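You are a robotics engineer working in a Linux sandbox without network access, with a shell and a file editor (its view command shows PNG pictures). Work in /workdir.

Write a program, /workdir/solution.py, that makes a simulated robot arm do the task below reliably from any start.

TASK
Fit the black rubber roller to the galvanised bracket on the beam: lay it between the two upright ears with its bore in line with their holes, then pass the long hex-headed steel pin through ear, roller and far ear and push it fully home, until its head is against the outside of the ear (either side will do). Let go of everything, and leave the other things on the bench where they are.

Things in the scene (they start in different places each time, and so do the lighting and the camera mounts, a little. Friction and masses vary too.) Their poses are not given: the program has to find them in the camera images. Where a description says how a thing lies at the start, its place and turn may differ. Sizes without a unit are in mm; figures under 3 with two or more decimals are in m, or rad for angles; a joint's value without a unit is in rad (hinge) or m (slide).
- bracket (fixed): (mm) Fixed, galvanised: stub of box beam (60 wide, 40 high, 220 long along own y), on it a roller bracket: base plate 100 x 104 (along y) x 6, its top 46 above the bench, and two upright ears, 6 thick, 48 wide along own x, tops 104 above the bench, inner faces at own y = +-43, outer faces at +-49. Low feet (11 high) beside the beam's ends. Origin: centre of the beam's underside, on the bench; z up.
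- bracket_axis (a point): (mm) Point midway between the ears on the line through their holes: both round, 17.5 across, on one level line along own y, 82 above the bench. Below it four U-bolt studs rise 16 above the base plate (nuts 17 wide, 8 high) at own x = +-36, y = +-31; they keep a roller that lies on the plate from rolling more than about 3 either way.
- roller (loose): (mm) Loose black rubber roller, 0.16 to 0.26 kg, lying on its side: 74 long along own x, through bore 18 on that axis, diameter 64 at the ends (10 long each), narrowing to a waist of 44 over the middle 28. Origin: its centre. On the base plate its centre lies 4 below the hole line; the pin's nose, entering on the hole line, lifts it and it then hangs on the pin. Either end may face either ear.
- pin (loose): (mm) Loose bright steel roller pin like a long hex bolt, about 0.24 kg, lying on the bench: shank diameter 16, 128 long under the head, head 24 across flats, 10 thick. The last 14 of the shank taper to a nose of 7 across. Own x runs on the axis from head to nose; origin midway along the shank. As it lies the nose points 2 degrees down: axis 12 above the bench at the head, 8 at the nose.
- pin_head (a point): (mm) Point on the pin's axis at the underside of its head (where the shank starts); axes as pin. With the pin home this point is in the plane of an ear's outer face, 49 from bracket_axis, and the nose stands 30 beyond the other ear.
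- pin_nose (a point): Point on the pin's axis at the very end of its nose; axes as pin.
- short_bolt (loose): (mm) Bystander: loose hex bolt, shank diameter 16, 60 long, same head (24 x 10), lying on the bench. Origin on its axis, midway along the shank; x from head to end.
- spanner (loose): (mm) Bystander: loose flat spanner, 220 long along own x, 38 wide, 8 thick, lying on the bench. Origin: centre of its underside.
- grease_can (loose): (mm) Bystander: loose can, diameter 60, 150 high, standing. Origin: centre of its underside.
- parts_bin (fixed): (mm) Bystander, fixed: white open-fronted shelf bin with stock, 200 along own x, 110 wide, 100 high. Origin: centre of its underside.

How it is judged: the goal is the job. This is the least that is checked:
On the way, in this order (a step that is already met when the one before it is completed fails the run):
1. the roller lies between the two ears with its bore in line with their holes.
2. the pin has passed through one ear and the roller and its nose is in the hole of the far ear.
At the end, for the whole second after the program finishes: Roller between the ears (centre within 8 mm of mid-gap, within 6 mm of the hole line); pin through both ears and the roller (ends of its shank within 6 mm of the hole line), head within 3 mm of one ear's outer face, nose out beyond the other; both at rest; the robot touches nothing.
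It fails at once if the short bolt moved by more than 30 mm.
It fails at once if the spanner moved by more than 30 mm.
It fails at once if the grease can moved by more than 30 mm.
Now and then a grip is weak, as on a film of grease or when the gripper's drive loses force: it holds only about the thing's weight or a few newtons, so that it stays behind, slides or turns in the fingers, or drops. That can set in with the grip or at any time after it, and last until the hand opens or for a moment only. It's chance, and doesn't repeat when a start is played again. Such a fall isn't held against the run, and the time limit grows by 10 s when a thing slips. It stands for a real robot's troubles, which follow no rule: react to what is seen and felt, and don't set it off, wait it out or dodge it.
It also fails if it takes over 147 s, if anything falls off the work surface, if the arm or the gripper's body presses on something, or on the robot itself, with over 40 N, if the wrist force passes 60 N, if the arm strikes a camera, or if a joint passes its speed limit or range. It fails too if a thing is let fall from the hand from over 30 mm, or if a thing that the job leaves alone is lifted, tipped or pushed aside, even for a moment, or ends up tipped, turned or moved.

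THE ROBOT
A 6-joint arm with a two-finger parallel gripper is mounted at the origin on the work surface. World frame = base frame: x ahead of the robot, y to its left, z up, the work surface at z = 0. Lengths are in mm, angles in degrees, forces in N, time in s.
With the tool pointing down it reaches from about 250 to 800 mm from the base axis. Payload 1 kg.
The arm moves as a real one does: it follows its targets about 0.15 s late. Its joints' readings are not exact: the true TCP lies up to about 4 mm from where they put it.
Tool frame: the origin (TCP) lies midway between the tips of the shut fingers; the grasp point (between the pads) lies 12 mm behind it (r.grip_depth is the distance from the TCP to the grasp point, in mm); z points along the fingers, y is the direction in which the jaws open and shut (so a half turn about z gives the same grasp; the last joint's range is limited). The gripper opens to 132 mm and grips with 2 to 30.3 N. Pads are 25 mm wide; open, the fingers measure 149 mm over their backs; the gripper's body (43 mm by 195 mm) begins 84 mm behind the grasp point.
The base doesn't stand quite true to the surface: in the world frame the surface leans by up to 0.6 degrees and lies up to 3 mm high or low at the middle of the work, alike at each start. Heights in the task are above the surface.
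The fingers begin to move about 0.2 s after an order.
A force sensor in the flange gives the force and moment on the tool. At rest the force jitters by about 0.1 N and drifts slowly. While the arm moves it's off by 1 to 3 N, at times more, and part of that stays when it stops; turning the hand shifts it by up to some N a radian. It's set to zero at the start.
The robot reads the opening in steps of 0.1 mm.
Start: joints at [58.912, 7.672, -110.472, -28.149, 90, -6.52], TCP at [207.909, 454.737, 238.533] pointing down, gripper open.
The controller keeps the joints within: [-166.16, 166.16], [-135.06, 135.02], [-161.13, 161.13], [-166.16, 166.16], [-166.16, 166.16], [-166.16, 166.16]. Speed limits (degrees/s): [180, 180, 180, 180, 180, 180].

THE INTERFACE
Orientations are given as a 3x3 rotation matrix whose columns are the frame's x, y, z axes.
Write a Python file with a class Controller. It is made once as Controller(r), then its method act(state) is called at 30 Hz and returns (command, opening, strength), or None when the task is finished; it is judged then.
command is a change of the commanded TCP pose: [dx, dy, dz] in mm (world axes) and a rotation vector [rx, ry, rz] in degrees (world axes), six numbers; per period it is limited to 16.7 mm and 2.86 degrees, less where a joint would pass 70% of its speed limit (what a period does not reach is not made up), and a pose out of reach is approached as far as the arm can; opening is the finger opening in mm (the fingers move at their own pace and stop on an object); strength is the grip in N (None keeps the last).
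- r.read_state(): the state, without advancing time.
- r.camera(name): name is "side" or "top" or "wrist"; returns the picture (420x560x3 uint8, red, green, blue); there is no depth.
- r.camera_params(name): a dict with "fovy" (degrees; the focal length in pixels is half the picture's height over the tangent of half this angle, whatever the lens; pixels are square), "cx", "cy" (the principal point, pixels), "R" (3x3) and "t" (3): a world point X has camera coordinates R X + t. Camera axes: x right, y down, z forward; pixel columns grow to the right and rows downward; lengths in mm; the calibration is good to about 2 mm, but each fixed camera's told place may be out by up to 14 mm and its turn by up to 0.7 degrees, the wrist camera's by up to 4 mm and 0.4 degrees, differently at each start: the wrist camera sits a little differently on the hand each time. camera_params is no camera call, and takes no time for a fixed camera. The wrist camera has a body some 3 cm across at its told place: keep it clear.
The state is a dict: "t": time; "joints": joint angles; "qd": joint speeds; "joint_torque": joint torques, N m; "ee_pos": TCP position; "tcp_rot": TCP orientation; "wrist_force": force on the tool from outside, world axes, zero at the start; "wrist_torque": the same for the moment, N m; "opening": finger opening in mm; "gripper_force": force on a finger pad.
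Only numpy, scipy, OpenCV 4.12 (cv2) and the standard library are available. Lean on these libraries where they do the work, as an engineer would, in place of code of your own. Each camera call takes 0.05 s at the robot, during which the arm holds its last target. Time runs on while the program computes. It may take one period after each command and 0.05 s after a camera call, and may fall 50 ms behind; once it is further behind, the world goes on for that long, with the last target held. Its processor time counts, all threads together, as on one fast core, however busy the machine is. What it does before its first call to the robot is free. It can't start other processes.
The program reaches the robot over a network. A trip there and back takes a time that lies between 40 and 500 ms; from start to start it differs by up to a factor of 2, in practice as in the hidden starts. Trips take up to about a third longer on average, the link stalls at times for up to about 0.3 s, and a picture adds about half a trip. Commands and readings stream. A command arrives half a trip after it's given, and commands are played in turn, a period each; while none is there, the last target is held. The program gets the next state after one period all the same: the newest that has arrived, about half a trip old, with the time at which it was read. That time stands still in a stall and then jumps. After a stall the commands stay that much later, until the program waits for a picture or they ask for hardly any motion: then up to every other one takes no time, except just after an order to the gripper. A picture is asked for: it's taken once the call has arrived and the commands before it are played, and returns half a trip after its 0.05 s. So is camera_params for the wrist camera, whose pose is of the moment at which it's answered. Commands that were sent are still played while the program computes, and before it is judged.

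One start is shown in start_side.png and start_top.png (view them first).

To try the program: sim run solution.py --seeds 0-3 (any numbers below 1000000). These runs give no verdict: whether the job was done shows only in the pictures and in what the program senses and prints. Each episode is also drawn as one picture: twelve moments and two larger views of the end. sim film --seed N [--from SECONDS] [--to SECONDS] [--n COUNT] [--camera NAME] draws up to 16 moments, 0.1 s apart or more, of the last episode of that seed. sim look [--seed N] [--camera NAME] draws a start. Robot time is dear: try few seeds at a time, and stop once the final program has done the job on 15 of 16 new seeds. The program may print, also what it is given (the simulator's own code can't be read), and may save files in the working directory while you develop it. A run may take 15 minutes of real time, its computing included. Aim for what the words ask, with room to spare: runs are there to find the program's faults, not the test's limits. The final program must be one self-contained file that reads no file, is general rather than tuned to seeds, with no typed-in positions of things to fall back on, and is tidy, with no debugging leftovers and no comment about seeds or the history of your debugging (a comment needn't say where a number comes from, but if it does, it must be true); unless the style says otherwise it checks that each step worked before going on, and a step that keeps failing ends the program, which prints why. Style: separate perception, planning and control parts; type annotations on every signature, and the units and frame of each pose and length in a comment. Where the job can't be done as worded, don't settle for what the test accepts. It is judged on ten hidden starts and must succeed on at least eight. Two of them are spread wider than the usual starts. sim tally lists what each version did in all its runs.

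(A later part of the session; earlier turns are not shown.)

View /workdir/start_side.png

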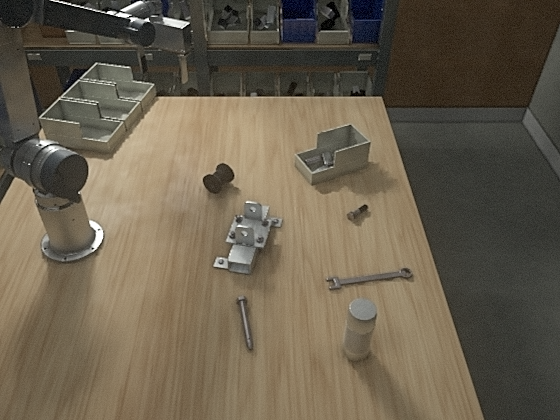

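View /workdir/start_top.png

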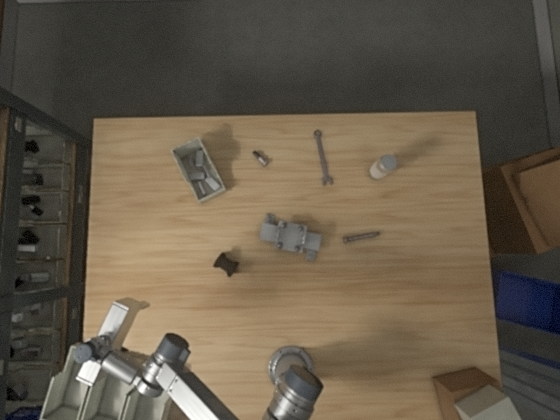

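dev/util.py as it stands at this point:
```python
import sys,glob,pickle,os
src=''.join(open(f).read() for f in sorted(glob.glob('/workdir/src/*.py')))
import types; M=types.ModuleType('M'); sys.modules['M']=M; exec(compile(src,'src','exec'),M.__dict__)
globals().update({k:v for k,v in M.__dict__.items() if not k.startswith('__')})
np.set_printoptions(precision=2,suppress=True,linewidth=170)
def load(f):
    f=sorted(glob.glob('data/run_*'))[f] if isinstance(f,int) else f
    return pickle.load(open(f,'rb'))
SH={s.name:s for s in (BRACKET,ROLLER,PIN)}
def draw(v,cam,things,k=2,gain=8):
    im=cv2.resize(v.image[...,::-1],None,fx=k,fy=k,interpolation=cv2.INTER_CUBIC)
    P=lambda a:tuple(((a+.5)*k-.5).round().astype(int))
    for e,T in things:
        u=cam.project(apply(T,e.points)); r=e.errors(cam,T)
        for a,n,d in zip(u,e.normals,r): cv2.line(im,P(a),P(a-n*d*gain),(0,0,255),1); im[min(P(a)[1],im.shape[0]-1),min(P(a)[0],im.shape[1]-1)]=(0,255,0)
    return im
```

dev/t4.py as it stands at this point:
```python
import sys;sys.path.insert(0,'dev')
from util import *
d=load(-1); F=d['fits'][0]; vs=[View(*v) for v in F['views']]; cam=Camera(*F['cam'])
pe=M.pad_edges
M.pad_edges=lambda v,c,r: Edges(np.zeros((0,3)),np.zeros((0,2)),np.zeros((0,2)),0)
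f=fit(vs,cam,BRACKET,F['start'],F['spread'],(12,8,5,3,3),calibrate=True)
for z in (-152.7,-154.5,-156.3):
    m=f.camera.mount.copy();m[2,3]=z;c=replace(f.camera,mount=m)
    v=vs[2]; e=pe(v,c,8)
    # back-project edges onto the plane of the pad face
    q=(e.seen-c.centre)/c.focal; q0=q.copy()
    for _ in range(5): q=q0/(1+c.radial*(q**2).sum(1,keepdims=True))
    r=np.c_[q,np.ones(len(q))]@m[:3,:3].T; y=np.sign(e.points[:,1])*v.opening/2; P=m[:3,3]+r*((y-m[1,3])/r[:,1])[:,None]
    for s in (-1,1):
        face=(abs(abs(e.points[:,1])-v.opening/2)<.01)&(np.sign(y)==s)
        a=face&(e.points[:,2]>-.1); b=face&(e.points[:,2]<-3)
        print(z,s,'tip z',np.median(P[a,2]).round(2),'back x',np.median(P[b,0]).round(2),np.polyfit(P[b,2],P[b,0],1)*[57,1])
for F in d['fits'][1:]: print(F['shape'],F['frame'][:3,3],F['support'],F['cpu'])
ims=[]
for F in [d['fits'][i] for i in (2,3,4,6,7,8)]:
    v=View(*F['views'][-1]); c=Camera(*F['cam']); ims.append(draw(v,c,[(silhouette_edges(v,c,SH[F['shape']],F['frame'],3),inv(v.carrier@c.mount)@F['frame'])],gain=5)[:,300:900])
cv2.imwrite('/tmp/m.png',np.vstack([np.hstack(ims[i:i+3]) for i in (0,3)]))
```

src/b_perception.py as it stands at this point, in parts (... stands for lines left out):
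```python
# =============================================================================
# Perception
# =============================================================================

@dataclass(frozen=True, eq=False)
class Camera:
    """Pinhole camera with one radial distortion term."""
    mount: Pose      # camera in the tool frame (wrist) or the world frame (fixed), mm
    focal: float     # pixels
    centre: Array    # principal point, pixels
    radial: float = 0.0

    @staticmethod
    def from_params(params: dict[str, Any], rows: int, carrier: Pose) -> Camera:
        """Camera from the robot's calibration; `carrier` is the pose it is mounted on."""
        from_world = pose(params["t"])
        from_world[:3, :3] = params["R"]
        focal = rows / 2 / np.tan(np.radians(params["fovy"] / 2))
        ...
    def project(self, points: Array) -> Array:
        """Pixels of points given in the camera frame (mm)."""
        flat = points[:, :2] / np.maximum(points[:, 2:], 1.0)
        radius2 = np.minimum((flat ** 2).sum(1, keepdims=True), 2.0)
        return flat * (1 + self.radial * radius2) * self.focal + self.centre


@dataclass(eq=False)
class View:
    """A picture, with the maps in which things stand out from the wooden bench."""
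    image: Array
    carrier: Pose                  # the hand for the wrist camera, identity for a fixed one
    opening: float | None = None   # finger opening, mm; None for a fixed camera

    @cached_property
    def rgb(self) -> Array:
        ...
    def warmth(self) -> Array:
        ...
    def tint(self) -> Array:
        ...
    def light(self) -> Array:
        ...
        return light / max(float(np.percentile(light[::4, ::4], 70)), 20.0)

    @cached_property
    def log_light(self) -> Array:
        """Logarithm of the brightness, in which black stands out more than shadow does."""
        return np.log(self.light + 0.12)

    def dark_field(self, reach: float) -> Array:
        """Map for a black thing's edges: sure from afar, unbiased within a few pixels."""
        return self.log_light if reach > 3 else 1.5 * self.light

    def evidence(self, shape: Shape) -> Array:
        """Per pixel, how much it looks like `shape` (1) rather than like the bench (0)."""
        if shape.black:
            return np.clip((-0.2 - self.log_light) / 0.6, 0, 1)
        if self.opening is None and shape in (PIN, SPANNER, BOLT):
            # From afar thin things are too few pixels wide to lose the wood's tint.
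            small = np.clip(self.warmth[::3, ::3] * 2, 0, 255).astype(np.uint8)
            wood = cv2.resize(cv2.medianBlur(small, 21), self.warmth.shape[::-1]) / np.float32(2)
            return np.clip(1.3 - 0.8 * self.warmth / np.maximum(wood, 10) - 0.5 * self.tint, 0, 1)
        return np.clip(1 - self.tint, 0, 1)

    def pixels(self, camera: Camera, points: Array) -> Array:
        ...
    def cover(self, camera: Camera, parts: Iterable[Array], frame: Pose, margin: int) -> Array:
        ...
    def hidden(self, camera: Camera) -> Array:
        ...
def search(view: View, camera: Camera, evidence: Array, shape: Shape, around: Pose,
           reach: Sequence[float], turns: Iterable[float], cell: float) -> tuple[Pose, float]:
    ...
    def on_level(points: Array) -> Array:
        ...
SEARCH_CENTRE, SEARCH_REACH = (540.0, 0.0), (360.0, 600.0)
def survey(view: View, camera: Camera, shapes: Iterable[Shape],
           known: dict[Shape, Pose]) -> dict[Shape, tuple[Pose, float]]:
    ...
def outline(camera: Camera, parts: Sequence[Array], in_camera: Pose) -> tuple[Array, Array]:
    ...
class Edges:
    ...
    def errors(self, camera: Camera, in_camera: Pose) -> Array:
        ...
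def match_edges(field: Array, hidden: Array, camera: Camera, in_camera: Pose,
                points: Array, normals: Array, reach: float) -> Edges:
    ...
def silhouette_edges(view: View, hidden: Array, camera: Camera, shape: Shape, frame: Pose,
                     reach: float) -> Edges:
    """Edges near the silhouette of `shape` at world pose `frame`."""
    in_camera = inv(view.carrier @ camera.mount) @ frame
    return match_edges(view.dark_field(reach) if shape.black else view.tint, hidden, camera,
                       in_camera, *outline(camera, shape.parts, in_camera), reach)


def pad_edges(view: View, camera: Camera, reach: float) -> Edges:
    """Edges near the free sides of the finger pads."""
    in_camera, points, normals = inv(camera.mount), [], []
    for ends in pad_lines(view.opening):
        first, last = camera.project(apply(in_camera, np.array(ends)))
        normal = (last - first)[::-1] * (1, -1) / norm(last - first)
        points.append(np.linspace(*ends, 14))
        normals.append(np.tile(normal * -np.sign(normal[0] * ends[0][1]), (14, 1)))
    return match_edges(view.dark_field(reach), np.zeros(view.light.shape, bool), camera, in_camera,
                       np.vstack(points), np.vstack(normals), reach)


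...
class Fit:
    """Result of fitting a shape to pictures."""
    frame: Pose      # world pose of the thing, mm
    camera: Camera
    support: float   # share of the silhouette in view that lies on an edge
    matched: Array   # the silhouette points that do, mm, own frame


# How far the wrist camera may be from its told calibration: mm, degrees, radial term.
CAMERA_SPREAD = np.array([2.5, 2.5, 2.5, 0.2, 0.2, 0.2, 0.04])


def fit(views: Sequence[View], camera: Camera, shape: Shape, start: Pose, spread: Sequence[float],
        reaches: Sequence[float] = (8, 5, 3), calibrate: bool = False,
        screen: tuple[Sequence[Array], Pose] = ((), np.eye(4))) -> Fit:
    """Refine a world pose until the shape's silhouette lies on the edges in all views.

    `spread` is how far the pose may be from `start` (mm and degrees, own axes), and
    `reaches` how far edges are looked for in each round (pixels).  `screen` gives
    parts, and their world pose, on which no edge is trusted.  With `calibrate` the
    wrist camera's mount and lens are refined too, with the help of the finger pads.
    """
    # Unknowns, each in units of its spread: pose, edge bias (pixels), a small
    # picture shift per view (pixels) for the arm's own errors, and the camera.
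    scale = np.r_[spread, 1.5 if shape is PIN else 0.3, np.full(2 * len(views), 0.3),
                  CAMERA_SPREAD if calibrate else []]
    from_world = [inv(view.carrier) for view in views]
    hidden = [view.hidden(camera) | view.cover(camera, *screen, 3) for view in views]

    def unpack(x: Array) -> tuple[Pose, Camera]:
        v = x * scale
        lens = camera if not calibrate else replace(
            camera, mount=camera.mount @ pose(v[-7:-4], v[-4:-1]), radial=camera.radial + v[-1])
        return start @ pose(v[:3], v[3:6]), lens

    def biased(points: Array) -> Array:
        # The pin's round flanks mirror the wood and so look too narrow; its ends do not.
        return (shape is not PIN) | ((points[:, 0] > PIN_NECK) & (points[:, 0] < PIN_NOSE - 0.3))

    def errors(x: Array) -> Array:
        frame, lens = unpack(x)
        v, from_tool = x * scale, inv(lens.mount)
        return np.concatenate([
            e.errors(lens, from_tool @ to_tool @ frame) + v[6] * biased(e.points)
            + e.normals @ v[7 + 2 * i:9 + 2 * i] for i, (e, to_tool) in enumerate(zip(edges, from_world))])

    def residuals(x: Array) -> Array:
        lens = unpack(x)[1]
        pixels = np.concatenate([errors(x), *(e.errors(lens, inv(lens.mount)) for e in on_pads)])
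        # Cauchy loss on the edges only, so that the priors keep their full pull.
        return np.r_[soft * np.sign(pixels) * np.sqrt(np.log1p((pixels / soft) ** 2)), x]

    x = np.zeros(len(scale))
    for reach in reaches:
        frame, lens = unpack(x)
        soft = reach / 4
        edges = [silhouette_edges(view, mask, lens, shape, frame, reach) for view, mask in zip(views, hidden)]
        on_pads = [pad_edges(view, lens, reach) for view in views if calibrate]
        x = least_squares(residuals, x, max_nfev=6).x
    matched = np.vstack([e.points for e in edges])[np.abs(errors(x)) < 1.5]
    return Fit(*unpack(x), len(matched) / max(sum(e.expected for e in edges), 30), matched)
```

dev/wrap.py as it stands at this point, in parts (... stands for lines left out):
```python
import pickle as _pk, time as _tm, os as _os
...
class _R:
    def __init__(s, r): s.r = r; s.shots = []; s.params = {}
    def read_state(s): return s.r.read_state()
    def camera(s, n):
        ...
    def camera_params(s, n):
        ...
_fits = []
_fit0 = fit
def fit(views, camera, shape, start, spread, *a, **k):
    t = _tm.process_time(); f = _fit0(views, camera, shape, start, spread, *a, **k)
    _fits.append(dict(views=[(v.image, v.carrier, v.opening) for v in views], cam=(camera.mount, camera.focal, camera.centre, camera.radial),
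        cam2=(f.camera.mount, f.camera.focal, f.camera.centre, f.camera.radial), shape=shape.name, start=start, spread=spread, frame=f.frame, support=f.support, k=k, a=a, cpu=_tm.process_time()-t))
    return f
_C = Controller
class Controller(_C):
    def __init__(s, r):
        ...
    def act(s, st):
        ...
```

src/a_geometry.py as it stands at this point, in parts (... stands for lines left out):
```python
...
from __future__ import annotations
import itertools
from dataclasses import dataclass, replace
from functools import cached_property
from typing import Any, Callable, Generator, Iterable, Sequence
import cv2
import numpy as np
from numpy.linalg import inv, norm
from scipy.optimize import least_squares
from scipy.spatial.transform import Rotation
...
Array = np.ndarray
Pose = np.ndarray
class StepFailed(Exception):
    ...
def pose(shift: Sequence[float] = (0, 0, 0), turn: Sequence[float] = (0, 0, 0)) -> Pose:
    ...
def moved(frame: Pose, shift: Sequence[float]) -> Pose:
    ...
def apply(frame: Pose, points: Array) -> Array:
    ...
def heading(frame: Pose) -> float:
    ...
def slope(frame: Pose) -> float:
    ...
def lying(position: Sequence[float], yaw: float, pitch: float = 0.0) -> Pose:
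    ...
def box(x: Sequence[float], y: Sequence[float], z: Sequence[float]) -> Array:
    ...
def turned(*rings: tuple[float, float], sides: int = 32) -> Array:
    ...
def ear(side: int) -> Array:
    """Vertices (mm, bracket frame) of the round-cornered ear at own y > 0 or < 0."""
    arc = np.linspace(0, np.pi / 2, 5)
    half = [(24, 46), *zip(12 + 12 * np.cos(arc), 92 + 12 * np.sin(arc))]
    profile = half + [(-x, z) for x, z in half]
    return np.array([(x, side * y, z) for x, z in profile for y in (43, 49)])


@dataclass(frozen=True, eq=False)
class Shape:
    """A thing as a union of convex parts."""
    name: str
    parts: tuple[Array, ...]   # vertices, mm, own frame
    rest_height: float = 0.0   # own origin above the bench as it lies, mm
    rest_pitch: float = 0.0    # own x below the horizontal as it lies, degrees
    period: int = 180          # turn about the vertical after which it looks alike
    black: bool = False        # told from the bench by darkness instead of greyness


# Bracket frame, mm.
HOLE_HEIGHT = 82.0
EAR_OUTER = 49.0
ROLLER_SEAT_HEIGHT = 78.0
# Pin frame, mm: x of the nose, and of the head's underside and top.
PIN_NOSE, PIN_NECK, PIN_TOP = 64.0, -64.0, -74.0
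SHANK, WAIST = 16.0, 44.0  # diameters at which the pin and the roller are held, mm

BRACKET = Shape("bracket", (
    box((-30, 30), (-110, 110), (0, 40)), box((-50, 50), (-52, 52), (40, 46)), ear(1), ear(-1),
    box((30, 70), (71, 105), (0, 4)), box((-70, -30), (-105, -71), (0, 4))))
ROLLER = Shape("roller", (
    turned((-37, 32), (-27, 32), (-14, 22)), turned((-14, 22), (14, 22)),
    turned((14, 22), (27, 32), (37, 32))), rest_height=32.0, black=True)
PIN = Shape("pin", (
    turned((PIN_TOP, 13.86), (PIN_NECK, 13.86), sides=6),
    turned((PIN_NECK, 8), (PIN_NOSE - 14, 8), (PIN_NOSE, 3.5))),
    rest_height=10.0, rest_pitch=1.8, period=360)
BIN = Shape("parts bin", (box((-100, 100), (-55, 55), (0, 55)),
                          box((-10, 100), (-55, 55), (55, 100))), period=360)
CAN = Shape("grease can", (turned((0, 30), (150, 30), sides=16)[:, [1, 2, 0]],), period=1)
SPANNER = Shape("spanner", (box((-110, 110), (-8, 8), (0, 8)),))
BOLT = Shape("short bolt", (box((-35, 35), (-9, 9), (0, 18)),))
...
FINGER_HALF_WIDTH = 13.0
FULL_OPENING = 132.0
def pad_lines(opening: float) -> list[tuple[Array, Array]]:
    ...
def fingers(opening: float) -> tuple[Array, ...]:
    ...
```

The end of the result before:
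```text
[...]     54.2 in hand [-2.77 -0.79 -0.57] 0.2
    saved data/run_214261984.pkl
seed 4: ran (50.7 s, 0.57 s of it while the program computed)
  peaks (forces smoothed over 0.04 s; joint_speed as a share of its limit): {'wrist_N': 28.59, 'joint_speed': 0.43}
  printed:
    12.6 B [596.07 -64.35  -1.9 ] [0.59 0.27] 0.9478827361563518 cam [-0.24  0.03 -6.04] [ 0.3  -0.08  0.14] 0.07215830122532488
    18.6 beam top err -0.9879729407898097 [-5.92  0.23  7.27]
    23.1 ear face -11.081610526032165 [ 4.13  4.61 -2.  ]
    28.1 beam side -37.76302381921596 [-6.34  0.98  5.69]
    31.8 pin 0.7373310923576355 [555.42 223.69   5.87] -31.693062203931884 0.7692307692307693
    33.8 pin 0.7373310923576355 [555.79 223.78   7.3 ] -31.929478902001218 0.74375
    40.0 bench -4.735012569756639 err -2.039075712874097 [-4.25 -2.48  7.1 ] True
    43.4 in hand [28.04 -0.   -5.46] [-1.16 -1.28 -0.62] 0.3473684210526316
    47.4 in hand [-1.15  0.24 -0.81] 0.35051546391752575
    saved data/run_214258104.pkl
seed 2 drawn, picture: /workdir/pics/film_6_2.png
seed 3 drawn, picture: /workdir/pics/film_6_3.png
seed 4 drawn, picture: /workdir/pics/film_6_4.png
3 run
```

```bash
cd /workdir; sed -i 's/silhouette_edges(v,c,SH/silhouette_edges(v,v.hidden(c),c,SH/' dev/t4.py; cat > dev/t6.py <<'E'
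import sys;sys.path.insert(0,'dev')
from util import *
pe=M.pad_edges; ims=[]
for n in ('214263662','214261984','214258104','213846516'):
    d=load(f'data/run_{n}.pkl'); F=d['fits'][0]; vs=[View(*v) for v in F['views']]; cam=Camera(*F['cam']); print(n,cam.focal,cam.centre,cam.mount[:3,3])
    for pads in (0,1):
      for fs in (.98,1,1.02):
        M.pad_edges=pe if pads else lambda v,c,r: Edges(np.zeros((0,3)),np.zeros((0,2)),np.zeros((0,2)),0)
        f=fit(vs,replace(cam,focal=cam.focal*fs),BRACKET,F['start'],F['spread'],(14,8,5,3,3),calibrate=True)
        r=np.concatenate([silhouette_edges(v,v.hidden(f.camera),f.camera,BRACKET,f.frame,3).errors(f.camera,inv(v.carrier@f.camera.mount)@f.frame) for v in vs])
        print(pads,fs,f.frame[:3,3],f.frame[2,:2]*57.3,f.camera.mount[:3,3]-cam.mount[:3,3],Rotation.from_matrix((inv(cam.mount)@f.camera.mount)[:3,:3]).as_rotvec(degrees=True),round(f.camera.radial,3),round(f.support,2),np.median(r).round(2),np.median(abs(r-np.median(r))).round(3))
        if pads and fs==1: v=vs[1]; ims.append(draw(v,f.camera,[(silhouette_edges(v,v.hidden(f.camera),f.camera,BRACKET,f.frame,3),inv(v.carrier@f.camera.mount)@f.frame),(pe(v,f.camera,3),inv(f.camera.mount))],gain=5)[:800,140:1100])
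cv2.imwrite('/tmp/m.png',np.vstack([np.hstack(ims[i:i+2]) for i in (0,2)]))
E
rm /tmp/m.png; python3 dev/t6.py
```

View /tmp/m.png

```text
214263662 386.7706516907411 [279.18 202.18] [  74.49   -9.75 -156.3 ]
0 0.98 [621.17 -36.75  -1.01] [0.13 0.37] [ 1.58 -2.22 -0.39] [0.41 0.06 0.03] 0.138 0.91 -0.35 0.384
0 1 [621.11 -36.75  -5.25] [0.16 0.33] [ 3.03 -1.95 -2.05] [0.42 0.01 0.02] 0.138 0.92 -0.34 0.393
0 1.02 [621.07 -36.77  -9.38] [0.13 0.3 ] [ 4.55 -1.62 -3.66] [ 0.41 -0.05 -0.  ] 0.135 0.92 -0.33 0.438
1 0.98 [621.28 -36.87   1.63] [0.05 0.25] [ 3.75 -0.02 -0.82] [-0.03 -0.3  -0.24] 0.1 0.89 -0.33 0.488
1 1 [621.13 -36.87  -1.26] [0.11 0.22] [ 4.17 -0.   -4.4 ] [ 0.16 -0.29 -0.23] 0.104 0.91 -0.27 0.482
1 1.02 [621.04 -36.86  -3.81] [0.14 0.24] [ 4.55  0.02 -7.72] [ 0.33 -0.29 -0.21] 0.101 0.91 -0.15 0.461
214261984 386.7706516907411 [279.18 202.18] [  74.49   -9.76 -156.31]
0 0.98 [ 511.35 -114.08    2.02] [-0.34  0.14] [-1.12 -1.09  0.79] [0.34 0.13 0.04] 0.103 0.93 -0.21 0.378
0 1 [ 511.33 -114.02   -2.09] [-0.26  0.07] [ 0.06 -1.03 -0.82] [0.38 0.11 0.04] 0.099 0.94 -0.19 0.322
0 1.02 [ 511.3  -113.95   -6.06] [-0.2   0.04] [ 1.33 -0.95 -2.37] [0.39 0.09 0.03] 0.094 0.93 -0.17 0.326
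1 0.98 [ 511.36 -114.1     2.16] [-0.44  0.2 ] [ 0.39 -0.1   1.37] [ 0.06 -0.03  0.06] 0.096 0.92 -0.24 0.435
1 1 [ 511.33 -114.01   -0.43] [-0.3   0.11] [ 0.66 -0.13 -1.8 ] [ 0.24 -0.03  0.06] 0.089 0.94 -0.15 0.365
1 1.02 [ 511.31 -113.93   -2.99] [-0.17  0.06] [ 0.96 -0.12 -4.99] [ 0.42 -0.04  0.06] 0.082 0.93 -0.12 0.331
214258104 386.7706516907411 [279.18 202.18] [  74.48   -9.77 -156.31]
0 0.98 [596.15 -64.31  -1.82] [0.61 0.26] [-1.41 -1.21 -0.7 ] [0.28 0.12 0.04] 0.084 0.95 -0.4 0.347
0 1 [596.1  -64.32  -6.16] [0.61 0.27] [ 0.17 -0.99 -2.4 ] [0.27 0.08 0.03] 0.088 0.95 -0.42 0.299
0 1.02 [596.05 -64.29 -10.3 ] [0.64 0.26] [ 1.7  -0.7  -4.01] [0.26 0.03 0.01] 0.087 0.95 -0.4 0.292
1 0.98 [596.13 -64.35   0.81] [0.65 0.21] [-0.71 -0.07 -2.43] [ 0.12 -0.06  0.12] 0.068 0.95 -0.4 0.429
1 1 [596.07 -64.35  -1.9 ] [0.59 0.27] [-0.24  0.03 -6.04] [ 0.3  -0.08  0.14] 0.072 0.95 -0.37 0.362
1 1.02 [596.   -64.32  -4.5 ] [0.56 0.27] [ 0.2   0.13 -9.5 ] [ 0.46 -0.11  0.16] 0.073 0.94 -0.32 0.306
213846516 386.7706516907411 [279.18 202.18] [  74.49   -9.77 -156.3 ]
0 0.98 [642.72  78.23  -4.41] [-0.75  0.25] [0.95 1.62 6.97] [0.04 0.07 0.09] -0.004 0.9 -0.34 0.457
0 1 [642.85  78.21  -4.83] [-0.67  0.32] [2.73 2.06 1.19] [ 0.03 -0.01  0.1 ] 0.002 0.91 -0.32 0.476
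0 1.02 [642.95  78.21  -5.16] [-0.61  0.41] [ 4.36  2.63 -4.56] [ 0.04 -0.1   0.09] 0.008 0.91 -0.26 0.52
1 0.98 [642.25  77.98  -1.62] [-0.82  0.28] [0.95 2.41 3.67] [ 0.05 -0.04  0.02] -0.007 0.89 -0.36 0.588
1 1 [642.66  78.18  -3.99] [-0.65  0.37] [ 1.49  2.6  -0.14] [ 0.23 -0.09  0.06] 0.002 0.91 -0.34 0.451
1 1.02 [643.11  78.38  -6.2 ] [-0.4   0.42] [ 1.98  2.77 -3.9 ] [ 0.41 -0.13  0.08] 0.009 0.91 -0.17 0.53
```

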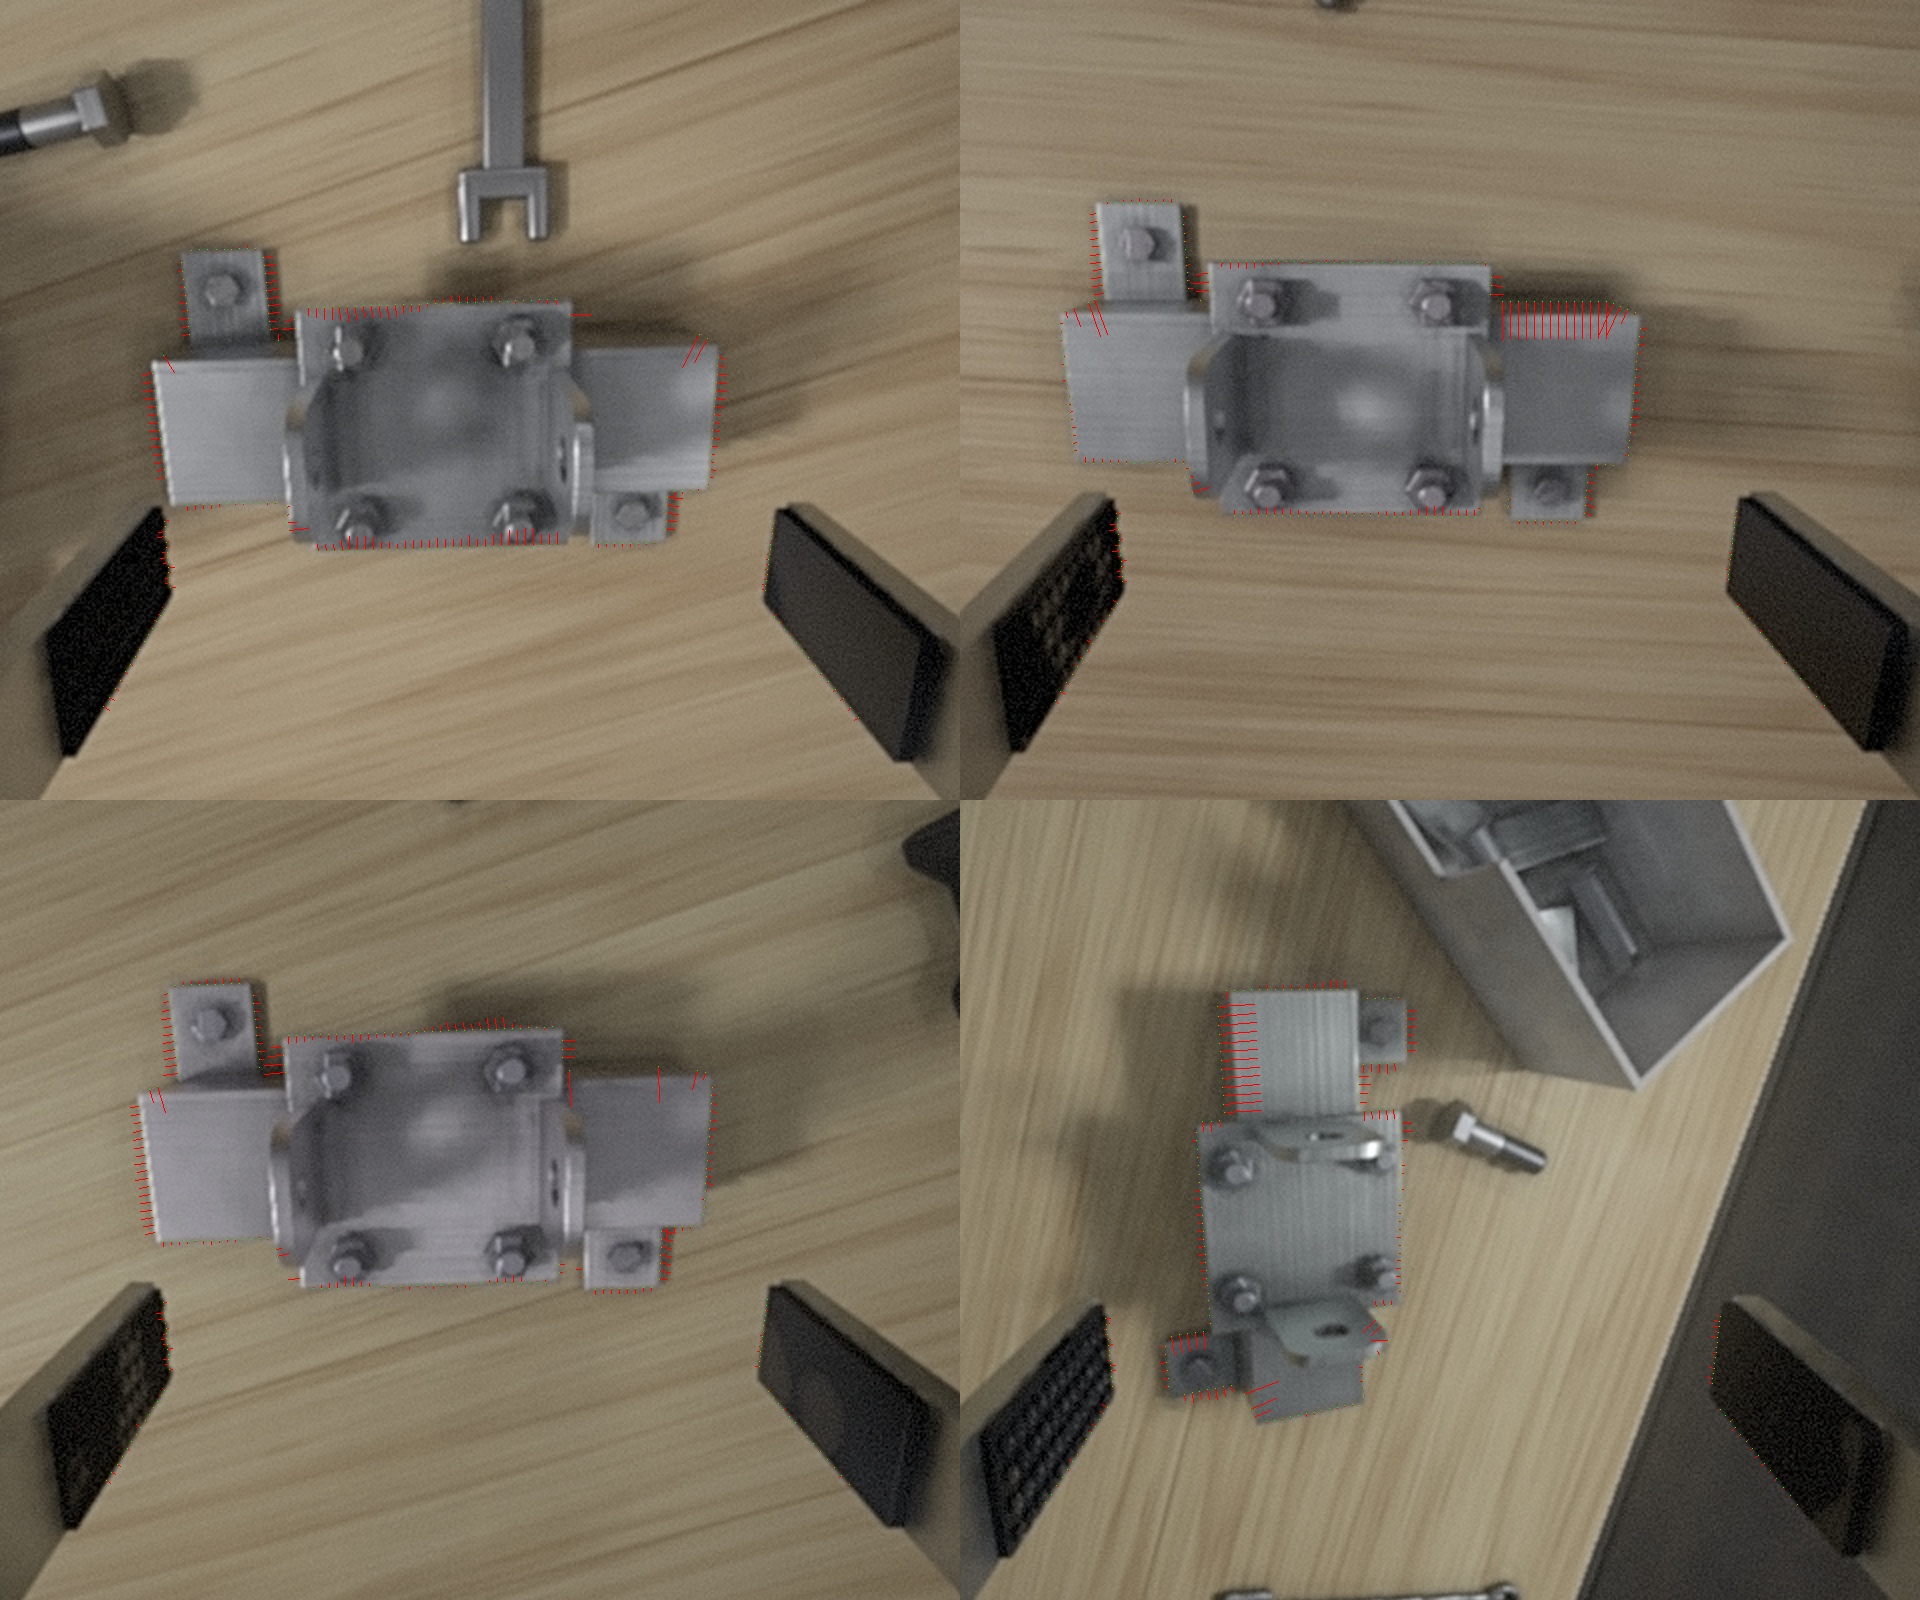

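```bash
cd /workdir; cat > dev/t7.py <<'E'
import sys;sys.path.insert(0,'dev')
from util import *
d=load('data/run_213846516.pkl'); F=d['fits'][0]; cam=Camera(*F['cam']); v=View(*F['views'][1])
def und(u,k,c=cam):
    q0=(u-c.centre)/c.focal;q=q0
    for _ in range(8): q=q0/(1+k*(q**2).sum(1,keepdims=True))
    return q*c.focal
L=v.light; pts=[]
for r in list(range(3,235,2))+list(range(345,417,2)):
    c=int(70+(1870-960)/2+(r/400)*(1577-1870)/2); g=-np.gradient(L[r]); j=c-8+g[c-8:c+8].argmax(); a,b,e=g[j-1:j+2]; pts.append((j+.5*(a-e)/(a-2*b+e),r))
pts=np.array(pts)
for k in np.arange(-.08,.06,.02):
    q=und(pts,k); r=q[:,0]-np.polyval(np.polyfit(q[:,1],q[:,0],1),q[:,1]); print(round(k,2),np.median(abs(r)).round(3),r.std().round(3))
# dense planar alignment of the wood between two translated views: k1, bench height
def dense(v0,v1,cam,z0,fs=1):
    hp=lambda v:(lambda l:cv2.GaussianBlur(l,(0,0),1.2)-cv2.GaussianBlur(l,(0,0),6))(np.log(v.rgb[...,2]+10))
    ok=lambda v:cv2.erode(((v.tint>.6)&~v.hidden(cam)).astype(np.uint8),np.ones((21,21)),borderValue=0).astype(np.float32)
    A,B,mA,mB=hp(v0),hp(v1),ok(v0),ok(v1); u=np.argwhere(mA[::3,::3]>0)[:,::-1]*3.; a=A[u[:,1].astype(int),u[:,0].astype(int)]
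    from scipy.ndimage import map_coordinates as mc
    def w(x):
        c=replace(cam,radial=x[0]/100); T=v0.carrier@c.mount; r=np.c_[und(u,c.radial)/c.focal,np.ones(len(u))]@T[:3,:3].T; P=T[:3,3]+r*((z0+x[1]-T[2,3])/r[:,2])[:,None]
        m=P.mean(0); P[:,2]+=(P[:,:2]-m[:2])@x[2:4]/100; P=apply(pose((0,0,0),(0,0,x[4])),P-m)+m+(x[5],x[6],0)
        return v1.pixels(c,P)[:,::-1].T
    x=np.zeros(7); x[0]=-2
    for _ in range(2):
        m=mc(mB,w(x),order=0)>0
        o=least_squares(lambda x:np.r_[(mc(B,w(x),order=1)-a)[m]*30,x[1:]*[.1,.5,.5,2,1,1]],x,loss='soft_l1',diff_step=None);x=o.x
    return x,np.corrcoef(mc(B,w(x),order=1)[m],a[m])[0,1]
for n in ('214263662','214261984','214258104'):
    d=load(f'data/run_{n}.pkl'); vs=[View(*v) for v in d['fits'][2]['views']]; c=Camera(*d['fits'][0]['cam2']); print(*dense(*vs,c,-4))
    vs=[View(*v) for v in d['fits'][0]['views']]; print(' ',*dense(*vs[:2],c,-3)); print(' ',*dense(vs[0],vs[2],c,-3))
E
python3 dev/t7.py
```

```text
-0.08 1.601 1.721
-0.06 1.124 1.222
-0.04 0.709 0.777
-0.02 0.316 0.381
0.0 0.073 0.118
0.02 0.325 0.363
0.04 0.633 0.664
0.06 0.909 0.947
[-0.46  0.17  0.   -0.26 -0.    1.03 -0.57] 0.9567860295674326
  [-1.2   0.05  0.32 -0.28  0.04  0.    0.03] 0.9355890917796218
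  [-0.9  -0.03  0.05 -1.26 -0.12 -0.5   0.01] 0.9410897154214912
[ 3.11 -0.02  2.11  0.73 -0.12  0.31 -0.02] 0.9415039869345398
  [-1.11  0.12  0.25 -0.06  0.04  0.08  0.06] 0.9014540457922313
  [-0.99  0.06  0.49 -0.4  -0.03 -0.03 -0.02] 0.9563712352056812
[-0.76 -0.19  0.03  0.46 -0.04 -0.45  0.31] 0.947345655173649
  [-1.01  0.26  0.28 -0.19  0.01  0.06  0.06] 0.7910979176600946
  [-0.84 -0.03 -0.06 -0.74 -0.09 -0.28  0.17] 0.9502010496707315
```

```bash
cd /workdir; cat > dev/ed.py <<'E'
def sub(f,a,b,c=1):
    s=open(f).read(); assert s.count(a)>=1,(f,a); open(f,'w').write(s.replace(a,b) if c==0 else s.replace(a,b,c))
def between(f,a,b,new):
    s=open(f).read(); i=s.index(a); j=s.index(b,i) if b else len(s); open(f,'w').write(s[:i]+new+s[j:])
A,B,C,D,T='src/a_geometry.py','src/b_perception.py','src/c_planning.py','src/d_arm.py','src/e_task.py'
E
python3 - <<'E'
import sys;sys.path.insert(0,'dev')
from ed import *
sub(B,'"""Pinhole camera with one radial distortion term."""','"""Pinhole camera."""');sub(B,'    radial: float = 0.0\n','')
between(B,'        flat = points[:, :2]','\n\n@dataclass(eq=False)','        return points[:, :2] / np.maximum(points[:, 2:], 1.0) * self.focal + self.centre\n')
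sub(B,'mm, degrees, radial term.','mm and degrees.');sub(B,'0.2, 0.2, 0.2, 0.04])','0.2, 0.2, 0.2])')
sub(B,'''        lens = camera if not calibrate else replace(
            camera, mount=camera.mount @ pose(v[-7:-4], v[-4:-1]), radial=camera.radial + v[-1])
''','''        lens = replace(camera, mount=camera.mount @ pose(v[-6:-3], v[-3:])) if calibrate else camera
''')
sub(B,"mount and lens are refined too","mount is refined too")
sub('dev/wrap.py',', camera.radial','');sub('dev/wrap.py',', f.camera.radial','')
E
cat > dev/t8.py <<'E'
import sys;sys.path.insert(0,'dev')
from util import *
import collections
runs={'214263662':-3.33,'214261984':-2.43,'214258104':-2.89,'213846516':-4.1}
pe=M.pad_edges; se=M.silhouette_edges
def alt(mode):
    def f(view,hidden,camera,shape,frame,reach):
        ic=inv(view.carrier@camera.mount)@frame
        if mode=='rat' or reach>3: F=view.tint
        elif mode=='lin': F=view.warmth/np.median(view.warmth)*1.3
        elif mode=='mix': F=.5*view.tint+.65*view.warmth/np.median(view.warmth)
        elif mode=='rat3':
            F=view.warmth/cv2.GaussianBlur(view.rgb[...,0]+view.rgb[...,2]+8,(0,0),.8); F=np.clip(F/np.median(F),-.2,1.1)
        return match_edges(F,hidden,camera,ic,*outline(camera,shape.parts,ic),reach)
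    return f
M.pad_edges=lambda v,c,r: Edges(np.zeros((0,3)),np.zeros((0,2)),np.zeros((0,2)),0)
for mode in ('rat','rat3','lin','mix'):
    M.silhouette_edges=alt(mode); R=collections.defaultdict(list); print(mode)
    for n,z in runs.items():
        d=load(f'data/run_{n}.pkl'); F=d['fits'][0]; vs=[View(*v) for v in F['views']]; cam=Camera(*F['cam'][:3])
        if len(vs)>3: vs=[vs[i] for i in (0,2,5)]
        f=fit(vs,cam,BRACKET,F['start'],F['spread'],(14,8,5,3,3),calibrate=True); c=f.camera; al=[]
        # camera position that the touch implies, and the pad lines seen from there
        m=moved(c.mount,(0,0,f.frame[2,3]-z)); c2=replace(c,mount=m); out=[]
        for v in vs:
            ic=inv(v.carrier@c.mount)@f.frame; e=M.silhouette_edges(v,v.hidden(c),c,BRACKET,f.frame,3); r=e.errors(c,ic); al+=list(r)
            for p,x in zip(abs(e.points),r):
                for k,t in dict(beam_end=p[1]>109.9,beam_side=abs(p[0]-30)<.1,plate_x=abs(p[0]-50)<.01 and p[2]>30,plate_y=abs(p[1]-52)<.01,foot_x=p[0]>69.9,foot_in=p[2]<5 and abs(p[1]-71)<.01,foot_out=p[2]<5 and abs(p[1]-105)<.01).items():
                    if t: R[k,round(p[2]) if round(p[2],3) in (0,4,40,46) else -1].append(x)
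        e=pe(vs[1],c2,8); q=(e.seen-c.centre)/c.focal; r=np.c_[q,np.ones(len(q))]@m[:3,:3].T; y=e.points[:,1]; P=m[:3,3]+r*((y-m[1,3])/r[:,1])[:,None]
        for s in (-1,1): out+=[np.median(P[(y*s>0)&(e.points[:,2]>-5),2]),np.median(P[(y*s>0)&(e.points[:,2]<-5),0])]
        al=np.array(al); print('  ',f.frame[:3,3],f.frame[2,:2]*57.3,m[:3,3]-cam.mount[:3,3],Rotation.from_matrix((inv(cam.mount)@m)[:3,:3]).as_rotvec(degrees=True),np.median(abs(al-np.median(al))).round(2),'pads',np.array(out))
    print('  ',{k:(len(v),round(float(np.median(v)),2),round(float(np.std(v)),2)) for k,v in sorted(R.items())})
E
python3 dev/t8.py
```

```text
rat
   [620.94 -36.86  -0.21] [0.52 0.24] [ 2.73 -1.75  3.04] [ 0.13 -0.03  0.01] 0.48 pads [ -2.82  -8.72   2.22 -12.89]
   [ 511.34 -113.74    1.19] [-0.08 -0.05] [-0.56 -0.59  4.08] [0.23 0.03 0.01] 0.54 pads [ -1.9  -10.3   -0.02 -11.3 ]
   [596.09 -64.34  -3.1 ] [0.55 0.27] [-0.13 -0.73 -1.42] [0.1  0.03 0.01] 0.4 pads [ -2.94  -9.84  -0.63 -10.69]
   [643.09  78.12  -2.56] [-0.42  0.33] [2.95 1.53 0.55] [-0.02  0.11  0.02] 0.4 pads [ -5.48  -8.78  -2.17 -10.6 ]
   {('beam_end', -1): (16, 2.13, 1.23), ('beam_end', 40): (417, -0.18, 0.37), ('beam_side', -1): (16, 2.13, 1.23), ('beam_side', 0): (20, 3.72, 1.02), ('beam_side', 40): (417, -0.3, 0.65), ('foot_in', 0): (80, -0.53, 0.93), ('foot_in', 4): (53, -1.75, 0.5), ('foot_out', 4): (212, -0.52, 0.47), ('foot_x', 0): (28, -0.08, 0.57), ('foot_x', 4): (170, -0.21, 0.52), ('plate_x', 40): (127, 0.78, 0.8), ('plate_x', 46): (611, 0.5, 0.68), ('plate_y', 40): (93, 0.28, 0.74), ('plate_y', 46): (72, 0.02, 0.58)}
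rat3
   [620.93 -36.89  -0.44] [0.47 0.22] [ 2.88 -1.62  2.72] [ 0.12 -0.05 -0.  ] 0.44 pads [ -2.99  -8.76   1.76 -12.66]
   [ 511.38 -113.72    1.22] [-0.06 -0.09] [-0.44 -0.57  4.12] [0.21 0.03 0.01] 0.56 pads [ -1.8  -10.26  -0.05 -11.2 ]
   [596.11 -64.29  -3.03] [0.55 0.29] [-0.23 -0.75 -1.31] [0.11 0.04 0.02] 0.41 pads [ -2.87  -9.89  -0.47 -10.79]
   [643.11  78.13  -2.68] [-0.48  0.35] [3.24 1.55 0.39] [-0.07  0.11  0.02] 0.38 pads [ -5.65  -8.6   -2.41 -10.4 ]
   {('beam_end', -1): (14, 2.16, 1.01), ('beam_end', 40): (417, -0.11, 0.34), ('beam_side', -1): (14, 2.16, 1.01), ('beam_side', 0): (19, 3.66, 1.39), ('beam_side', 40): (410, -0.24, 0.64), ('foot_in', 0): (82, -0.36, 0.92), ('foot_in', 4): (56, -1.6, 0.41), ('foot_out', 4): (213, -0.5, 0.42), ('foot_x', 0): (28, -0.0, 0.54), ('foot_x', 4): (171, -0.19, 0.55), ('plate_x', 40): (128, 0.98, 0.79), ('plate_x', 46): (593, 0.6, 0.7), ('plate_y', 40): (91, 0.27, 0.7), ('plate_y', 46): (73, 0.09, 0.55)}
lin
   [620.77 -37.02  -1.27] [0.3  0.23] [ 3.23 -1.38  1.56] [ 0.09 -0.1  -0.02] 0.39 pads [ -3.84  -8.64   0.45 -12.19]
   [ 511.45 -113.77    0.88] [-0.13 -0.02] [ 0.13 -1.09  3.65] [0.15 0.12 0.04] 0.33 pads [ -2.76  -9.43  -0.19 -11.11]
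   [596.14 -64.37  -3.32] [0.31 0.26] [ 0.06 -1.08 -1.73] [0.09 0.09 0.03] 0.32 pads [ -3.8   -9.29  -0.64 -10.76]
   [643.28  77.93  -2.36] [-0.4   0.11] [2.33 1.29 0.83] [0.09 0.14 0.03] 0.25 pads [ -5.44  -8.88  -1.42 -11.17]
   {('beam_end', -1): (11, 1.7, 1.01), ('beam_end', 40): (409, -0.02, 0.26), ('beam_side', -1): (11, 1.7, 1.01), ('beam_side', 0): (24, 3.65, 1.37), ('beam_side', 40): (424, -0.14, 0.36), ('foot_in', 0): (81, 0.04, 0.58), ('foot_in', 4): (56, -0.71, 0.26), ('foot_out', 4): (213, -0.41, 0.33), ('foot_x', 0): (27, 0.08, 0.42), ('foot_x', 4): (170, -0.27, 0.34), ('plate_x', 40): (132, 0.71, 0.55), ('plate_x', 46): (626, 0.46, 0.33), ('plate_y', 40): (93, 0.35, 0.55), ('plate_y', 46): (72, 0.42, 0.33)}
mix
   [620.88 -36.91  -0.67] [0.42 0.24] [ 2.92 -1.61  2.4 ] [ 0.11 -0.05 -0.  ] 0.47 pads [ -3.37  -8.7    1.48 -12.64]
   [ 511.41 -113.77    0.89] [-0.1  -0.03] [-0.27 -0.83  3.66] [0.21 0.07 0.03] 0.44 pads [ -2.58  -9.96  -0.29 -11.23]
   [596.12 -64.39  -3.31] [0.43 0.28] [-0.04 -0.93 -1.71] [0.1  0.07 0.03] 0.38 pads [ -3.51  -9.51  -0.73 -10.74]
   [643.19  78.04  -2.48] [-0.36  0.22] [2.62 1.41 0.67] [0.04 0.12 0.02] 0.31 pads [ -5.47  -8.84  -1.79 -10.89]
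   {('beam_end', -1): (12, 1.79, 1.03), ('beam_end', 40): (414, -0.17, 0.32), ('beam_side', -1): (12, 1.79, 1.03), ('beam_side', 0): (16, 3.65, 1.36), ('beam_side', 40): (424, -0.28, 0.52), ('foot_in', 0): (82, -0.37, 0.8), ('foot_in', 4): (56, -1.28, 0.41), ('foot_out', 4): (212, -0.55, 0.41), ('foot_x', 0): (28, -0.01, 0.5), ('foot_x', 4): (170, -0.28, 0.42), ('plate_x', 40): (131, 0.78, 0.73), ('plate_x', 46): (623, 0.47, 0.5), ('plate_y', 40): (92, 0.22, 0.62), ('plate_y', 46): (72, 0.22, 0.51)}
```

```bash
cd /workdir; python3 - <<'E'
import sys;sys.path.insert(0,'dev')
from ed import *
sub(A,'box((-50, 50), (-52, 52), (40, 46))','box((-49.7, 49.7), (-51.7, 51.7), (44, 46))')
sub(A,'box((30, 70), (71, 105), (0, 4)), box((-70, -30), (-105, -71), (0, 4))','box((30, 70.2), (70.5, 105.3), (2, 4)), box((-70.2, -30), (-105.3, -70.5), (2, 4))')
sub(A,'BRACKET = Shape(','# Plate and feet are sized as they show: their rims mirror the bench.\nBRACKET = Shape(')
between(B,'    def dark_field(','    def evidence(','''    def field(self, black: bool, reach: float) -> Array:
        """Map that rises from a black or a grey thing to the bench.

        For an edge search of more than 3 pixels it is one that shadows hardly
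        affect; for a shorter search, one in which the edge is not displaced.
        """
        if black:
            return self.log_light if reach > 3 else 1.5 * self.light
        return self.tint if reach > 3 else 1.5 * self.warmth / max(float(np.median(self.warmth[::4, ::4])), 15)

''')
between(B,'    return match_edges(view.dark_field(reach) if','\n\ndef pad_edges','''    points, normals = outline(camera, shape.parts, in_camera)
    if shape is BRACKET:  # the beam's upright faces mirror the bench, so its foot does not show
        shows = (points[:, 2] > 39) | (np.abs(points[:, 0]) > 31)
        points, normals = points[shows], normals[shows]
    return match_edges(view.field(shape.black, reach), hidden, camera, in_camera, points, normals, reach)
''')
sub(B,'view.dark_field(reach)','view.field(True, reach)')
E
cat > dev/t9.py <<'E'
import sys;sys.path.insert(0,'dev')
from util import *
runs={'214263662':-3.33,'214261984':-2.43,'214258104':-2.89,'213846516':-4.1}
def setp(g):
    M.pad_lines=lambda o:[l for y,tip,back in ((-o/2,g[0],g[1]),(o/2,g[2],g[3])) for l in [(np.array([-8,y,tip]),np.array([8,y,tip])),(np.array([back,y,-8]),np.array([back,y,-40]))]]
data=[]
for n,z in runs.items():
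    d=load(f'data/run_{n}.pkl'); F=d['fits'][0]; vs=[View(*v) for v in F['views']]; cam=Camera(*F['cam'][:3])
    if len(vs)>3: vs=[vs[i] for i in (0,2,5)]
    data.append((vs,cam,F,z,d))
g=np.array([-4,-9.3,-.5,-11.2])
for it in range(3):
    setp(g); S=[]
    for vs,cam,F,z,d in data:
        f=fit(vs,cam,BRACKET,F['start'],F['spread'],(14,8,5,3,3),calibrate=True); c=f.camera
        print('  ',f.frame[:3,3],'zerr %.2f'%(f.frame[2,3]-z),f.frame[2,:2]*57.3,c.mount[:3,3]-cam.mount[:3,3],Rotation.from_matrix((inv(cam.mount)@c.mount)[:3,:3]).as_rotvec(degrees=True),round(f.support,2))
        S.append((f,[silhouette_edges(v,v.hidden(c),c,BRACKET,f.frame,3) for v in vs],[pad_edges(v,c,3) for v in vs]))
    def res(x):
        R=[];Pp=[]
        for i,((f,es,ps),(vs,cam,F,z,d)) in enumerate(zip(S,data)):
            y=x[4+12*i:]; B=f.frame@pose(y[:3],y[3:6]); c=replace(cam,mount=f.camera.mount@pose(y[6:9],y[9:12]))
            for v,e,p in zip(vs,es,ps):
                R.append(e.errors(c,inv(v.carrier@c.mount)@B)); q=p.points.copy(); right=q[:,1]>0; tip=q[:,2]>-7
                q[:,2]+=tip*np.where(right,x[2],x[0]); q[:,0]+=~tip*np.where(right,x[3],x[1]); R.append(replace(p,points=q).errors(c,inv(c.mount)))
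            Pp+=[[(B[2,3]-z)*5],Rotation.from_matrix((inv(cam.mount)@c.mount)[:3,:3]).as_rotvec(degrees=True)*10]
        r=np.concatenate(R); return np.r_[.75*np.sign(r)*np.sqrt(np.log1p((r/.75)**2)),np.concatenate(Pp)]
    g=g+least_squares(res,np.zeros(52),max_nfev=10).x[:4]; print(g)
for (f,_,_),(vs,cam,F,z,d),bz in zip(S,data,(-6.48,-4.24,-4.74)):
    F=d['fits'][2]; p=fit([View(*v) for v in F['views']],f.camera,PIN,F['start'],F['spread']); print('pin z err',p.frame[2,3]-10-bz,p.support)
    P=p.frame.copy();P[2,3]=bz+10; grip=squared_grip(d['fits'][3]['views'][0][1],P)
    for F in d['fits'][3:]:
        v=View(*F['views'][0]); q=fit([v],f.camera,PIN,v.carrier@grip,(3,1,3,.01,.3,1)); print('   in hand',(inv(v.carrier@grip)@q.frame)[:3,3],q.support,(q.matched[:,0]<-73.9).sum(),(q.matched[:,0]>63.9).sum())
        c=f.camera; globals().setdefault('ims',[]).append(draw(v,c,[(silhouette_edges(v,v.hidden(c),c,PIN,q.frame,3),inv(v.carrier@c.mount)@q.frame)],gain=4)[:,470:770])
cv2.imwrite('/tmp/m.png',np.hstack(ims))
E
rm /tmp/m.png; python3 dev/t9.py
```

View /tmp/m.png

```text
   [620.77 -37.14  -2.4 ] zerr 0.93 [0.37 0.23] [ 3.87 -1.84  0.51] [-0.01 -0.01 -0.4 ] 1.0
   [ 511.36 -113.78   -1.5 ] zerr 0.93 [-0.37  0.07] [ 0.55 -1.87  2.58] [ 0.08  0.25 -0.09] 0.99
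   [596.17 -64.38  -2.62] zerr 0.27 [0.34 0.27] [-0.02 -1.53 -2.27] [0.11 0.16 0.02] 0.99
   [643.26  77.99  -4.58] zerr -0.48 [-0.63  0.22] [2.51 1.23 1.42] [ 0.05  0.15 -0.05] 0.99
[ -2.89  -9.63  -0.13 -11.53]
   [620.76 -37.1   -3.07] zerr 0.26 [0.36 0.23] [ 3.44 -1.4   1.05] [ 0.06 -0.08 -0.27] 1.0
   [ 511.39 -113.78   -2.13] zerr 0.30 [-0.35  0.07] [ 0.14 -1.42  3.13] [0.15 0.18 0.05] 0.99
   [596.16 -64.4   -3.28] zerr -0.39 [0.31 0.27] [-0.45 -1.08 -1.72] [0.18 0.08 0.16] 0.99
   [643.19  77.96  -5.22] zerr -1.12 [-0.62  0.24] [2.09 1.68 2.  ] [0.12 0.07 0.09] 0.99
[ -2.89  -9.64  -0.13 -11.52]
   [620.76 -37.11  -3.06] zerr 0.27 [0.36 0.22] [ 3.44 -1.4   1.05] [ 0.06 -0.08 -0.28] 1.0
   [ 511.39 -113.78   -2.14] zerr 0.29 [-0.35  0.07] [ 0.14 -1.42  3.13] [0.15 0.18 0.05] 0.99
   [596.16 -64.4   -3.28] zerr -0.39 [0.31 0.27] [-0.45 -1.08 -1.71] [0.18 0.08 0.16] 0.99
   [643.19  77.96  -5.22] zerr -1.12 [-0.63  0.24] [2.08 1.68 2.  ] [0.12 0.07 0.09] 0.99
[ -2.89  -9.64  -0.13 -11.52]
pin z err 2.6236766765558865 0.6242038216560509
   in hand [-3.38  0.11 -2.02] 0.34951456310679613 5 3
   in hand [-3.36 -0.36 -2.05] 0.89 6 0
pin z err -0.5678657691785132 0.5477707006369427
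   in hand [-1.86 -0.53 -1.95] 0.4215686274509804 8 3
   in hand [-1.83  0.11 -1.94] 0.5631067961165048 4 3
pin z err -0.31775497138786246 0.6455696202531646
   in hand [-0.43 -0.12 -1.6 ] 0.4948453608247423 7 3
   in hand [-0.18  0.18 -1.33] 0.9191919191919192 7 3
```

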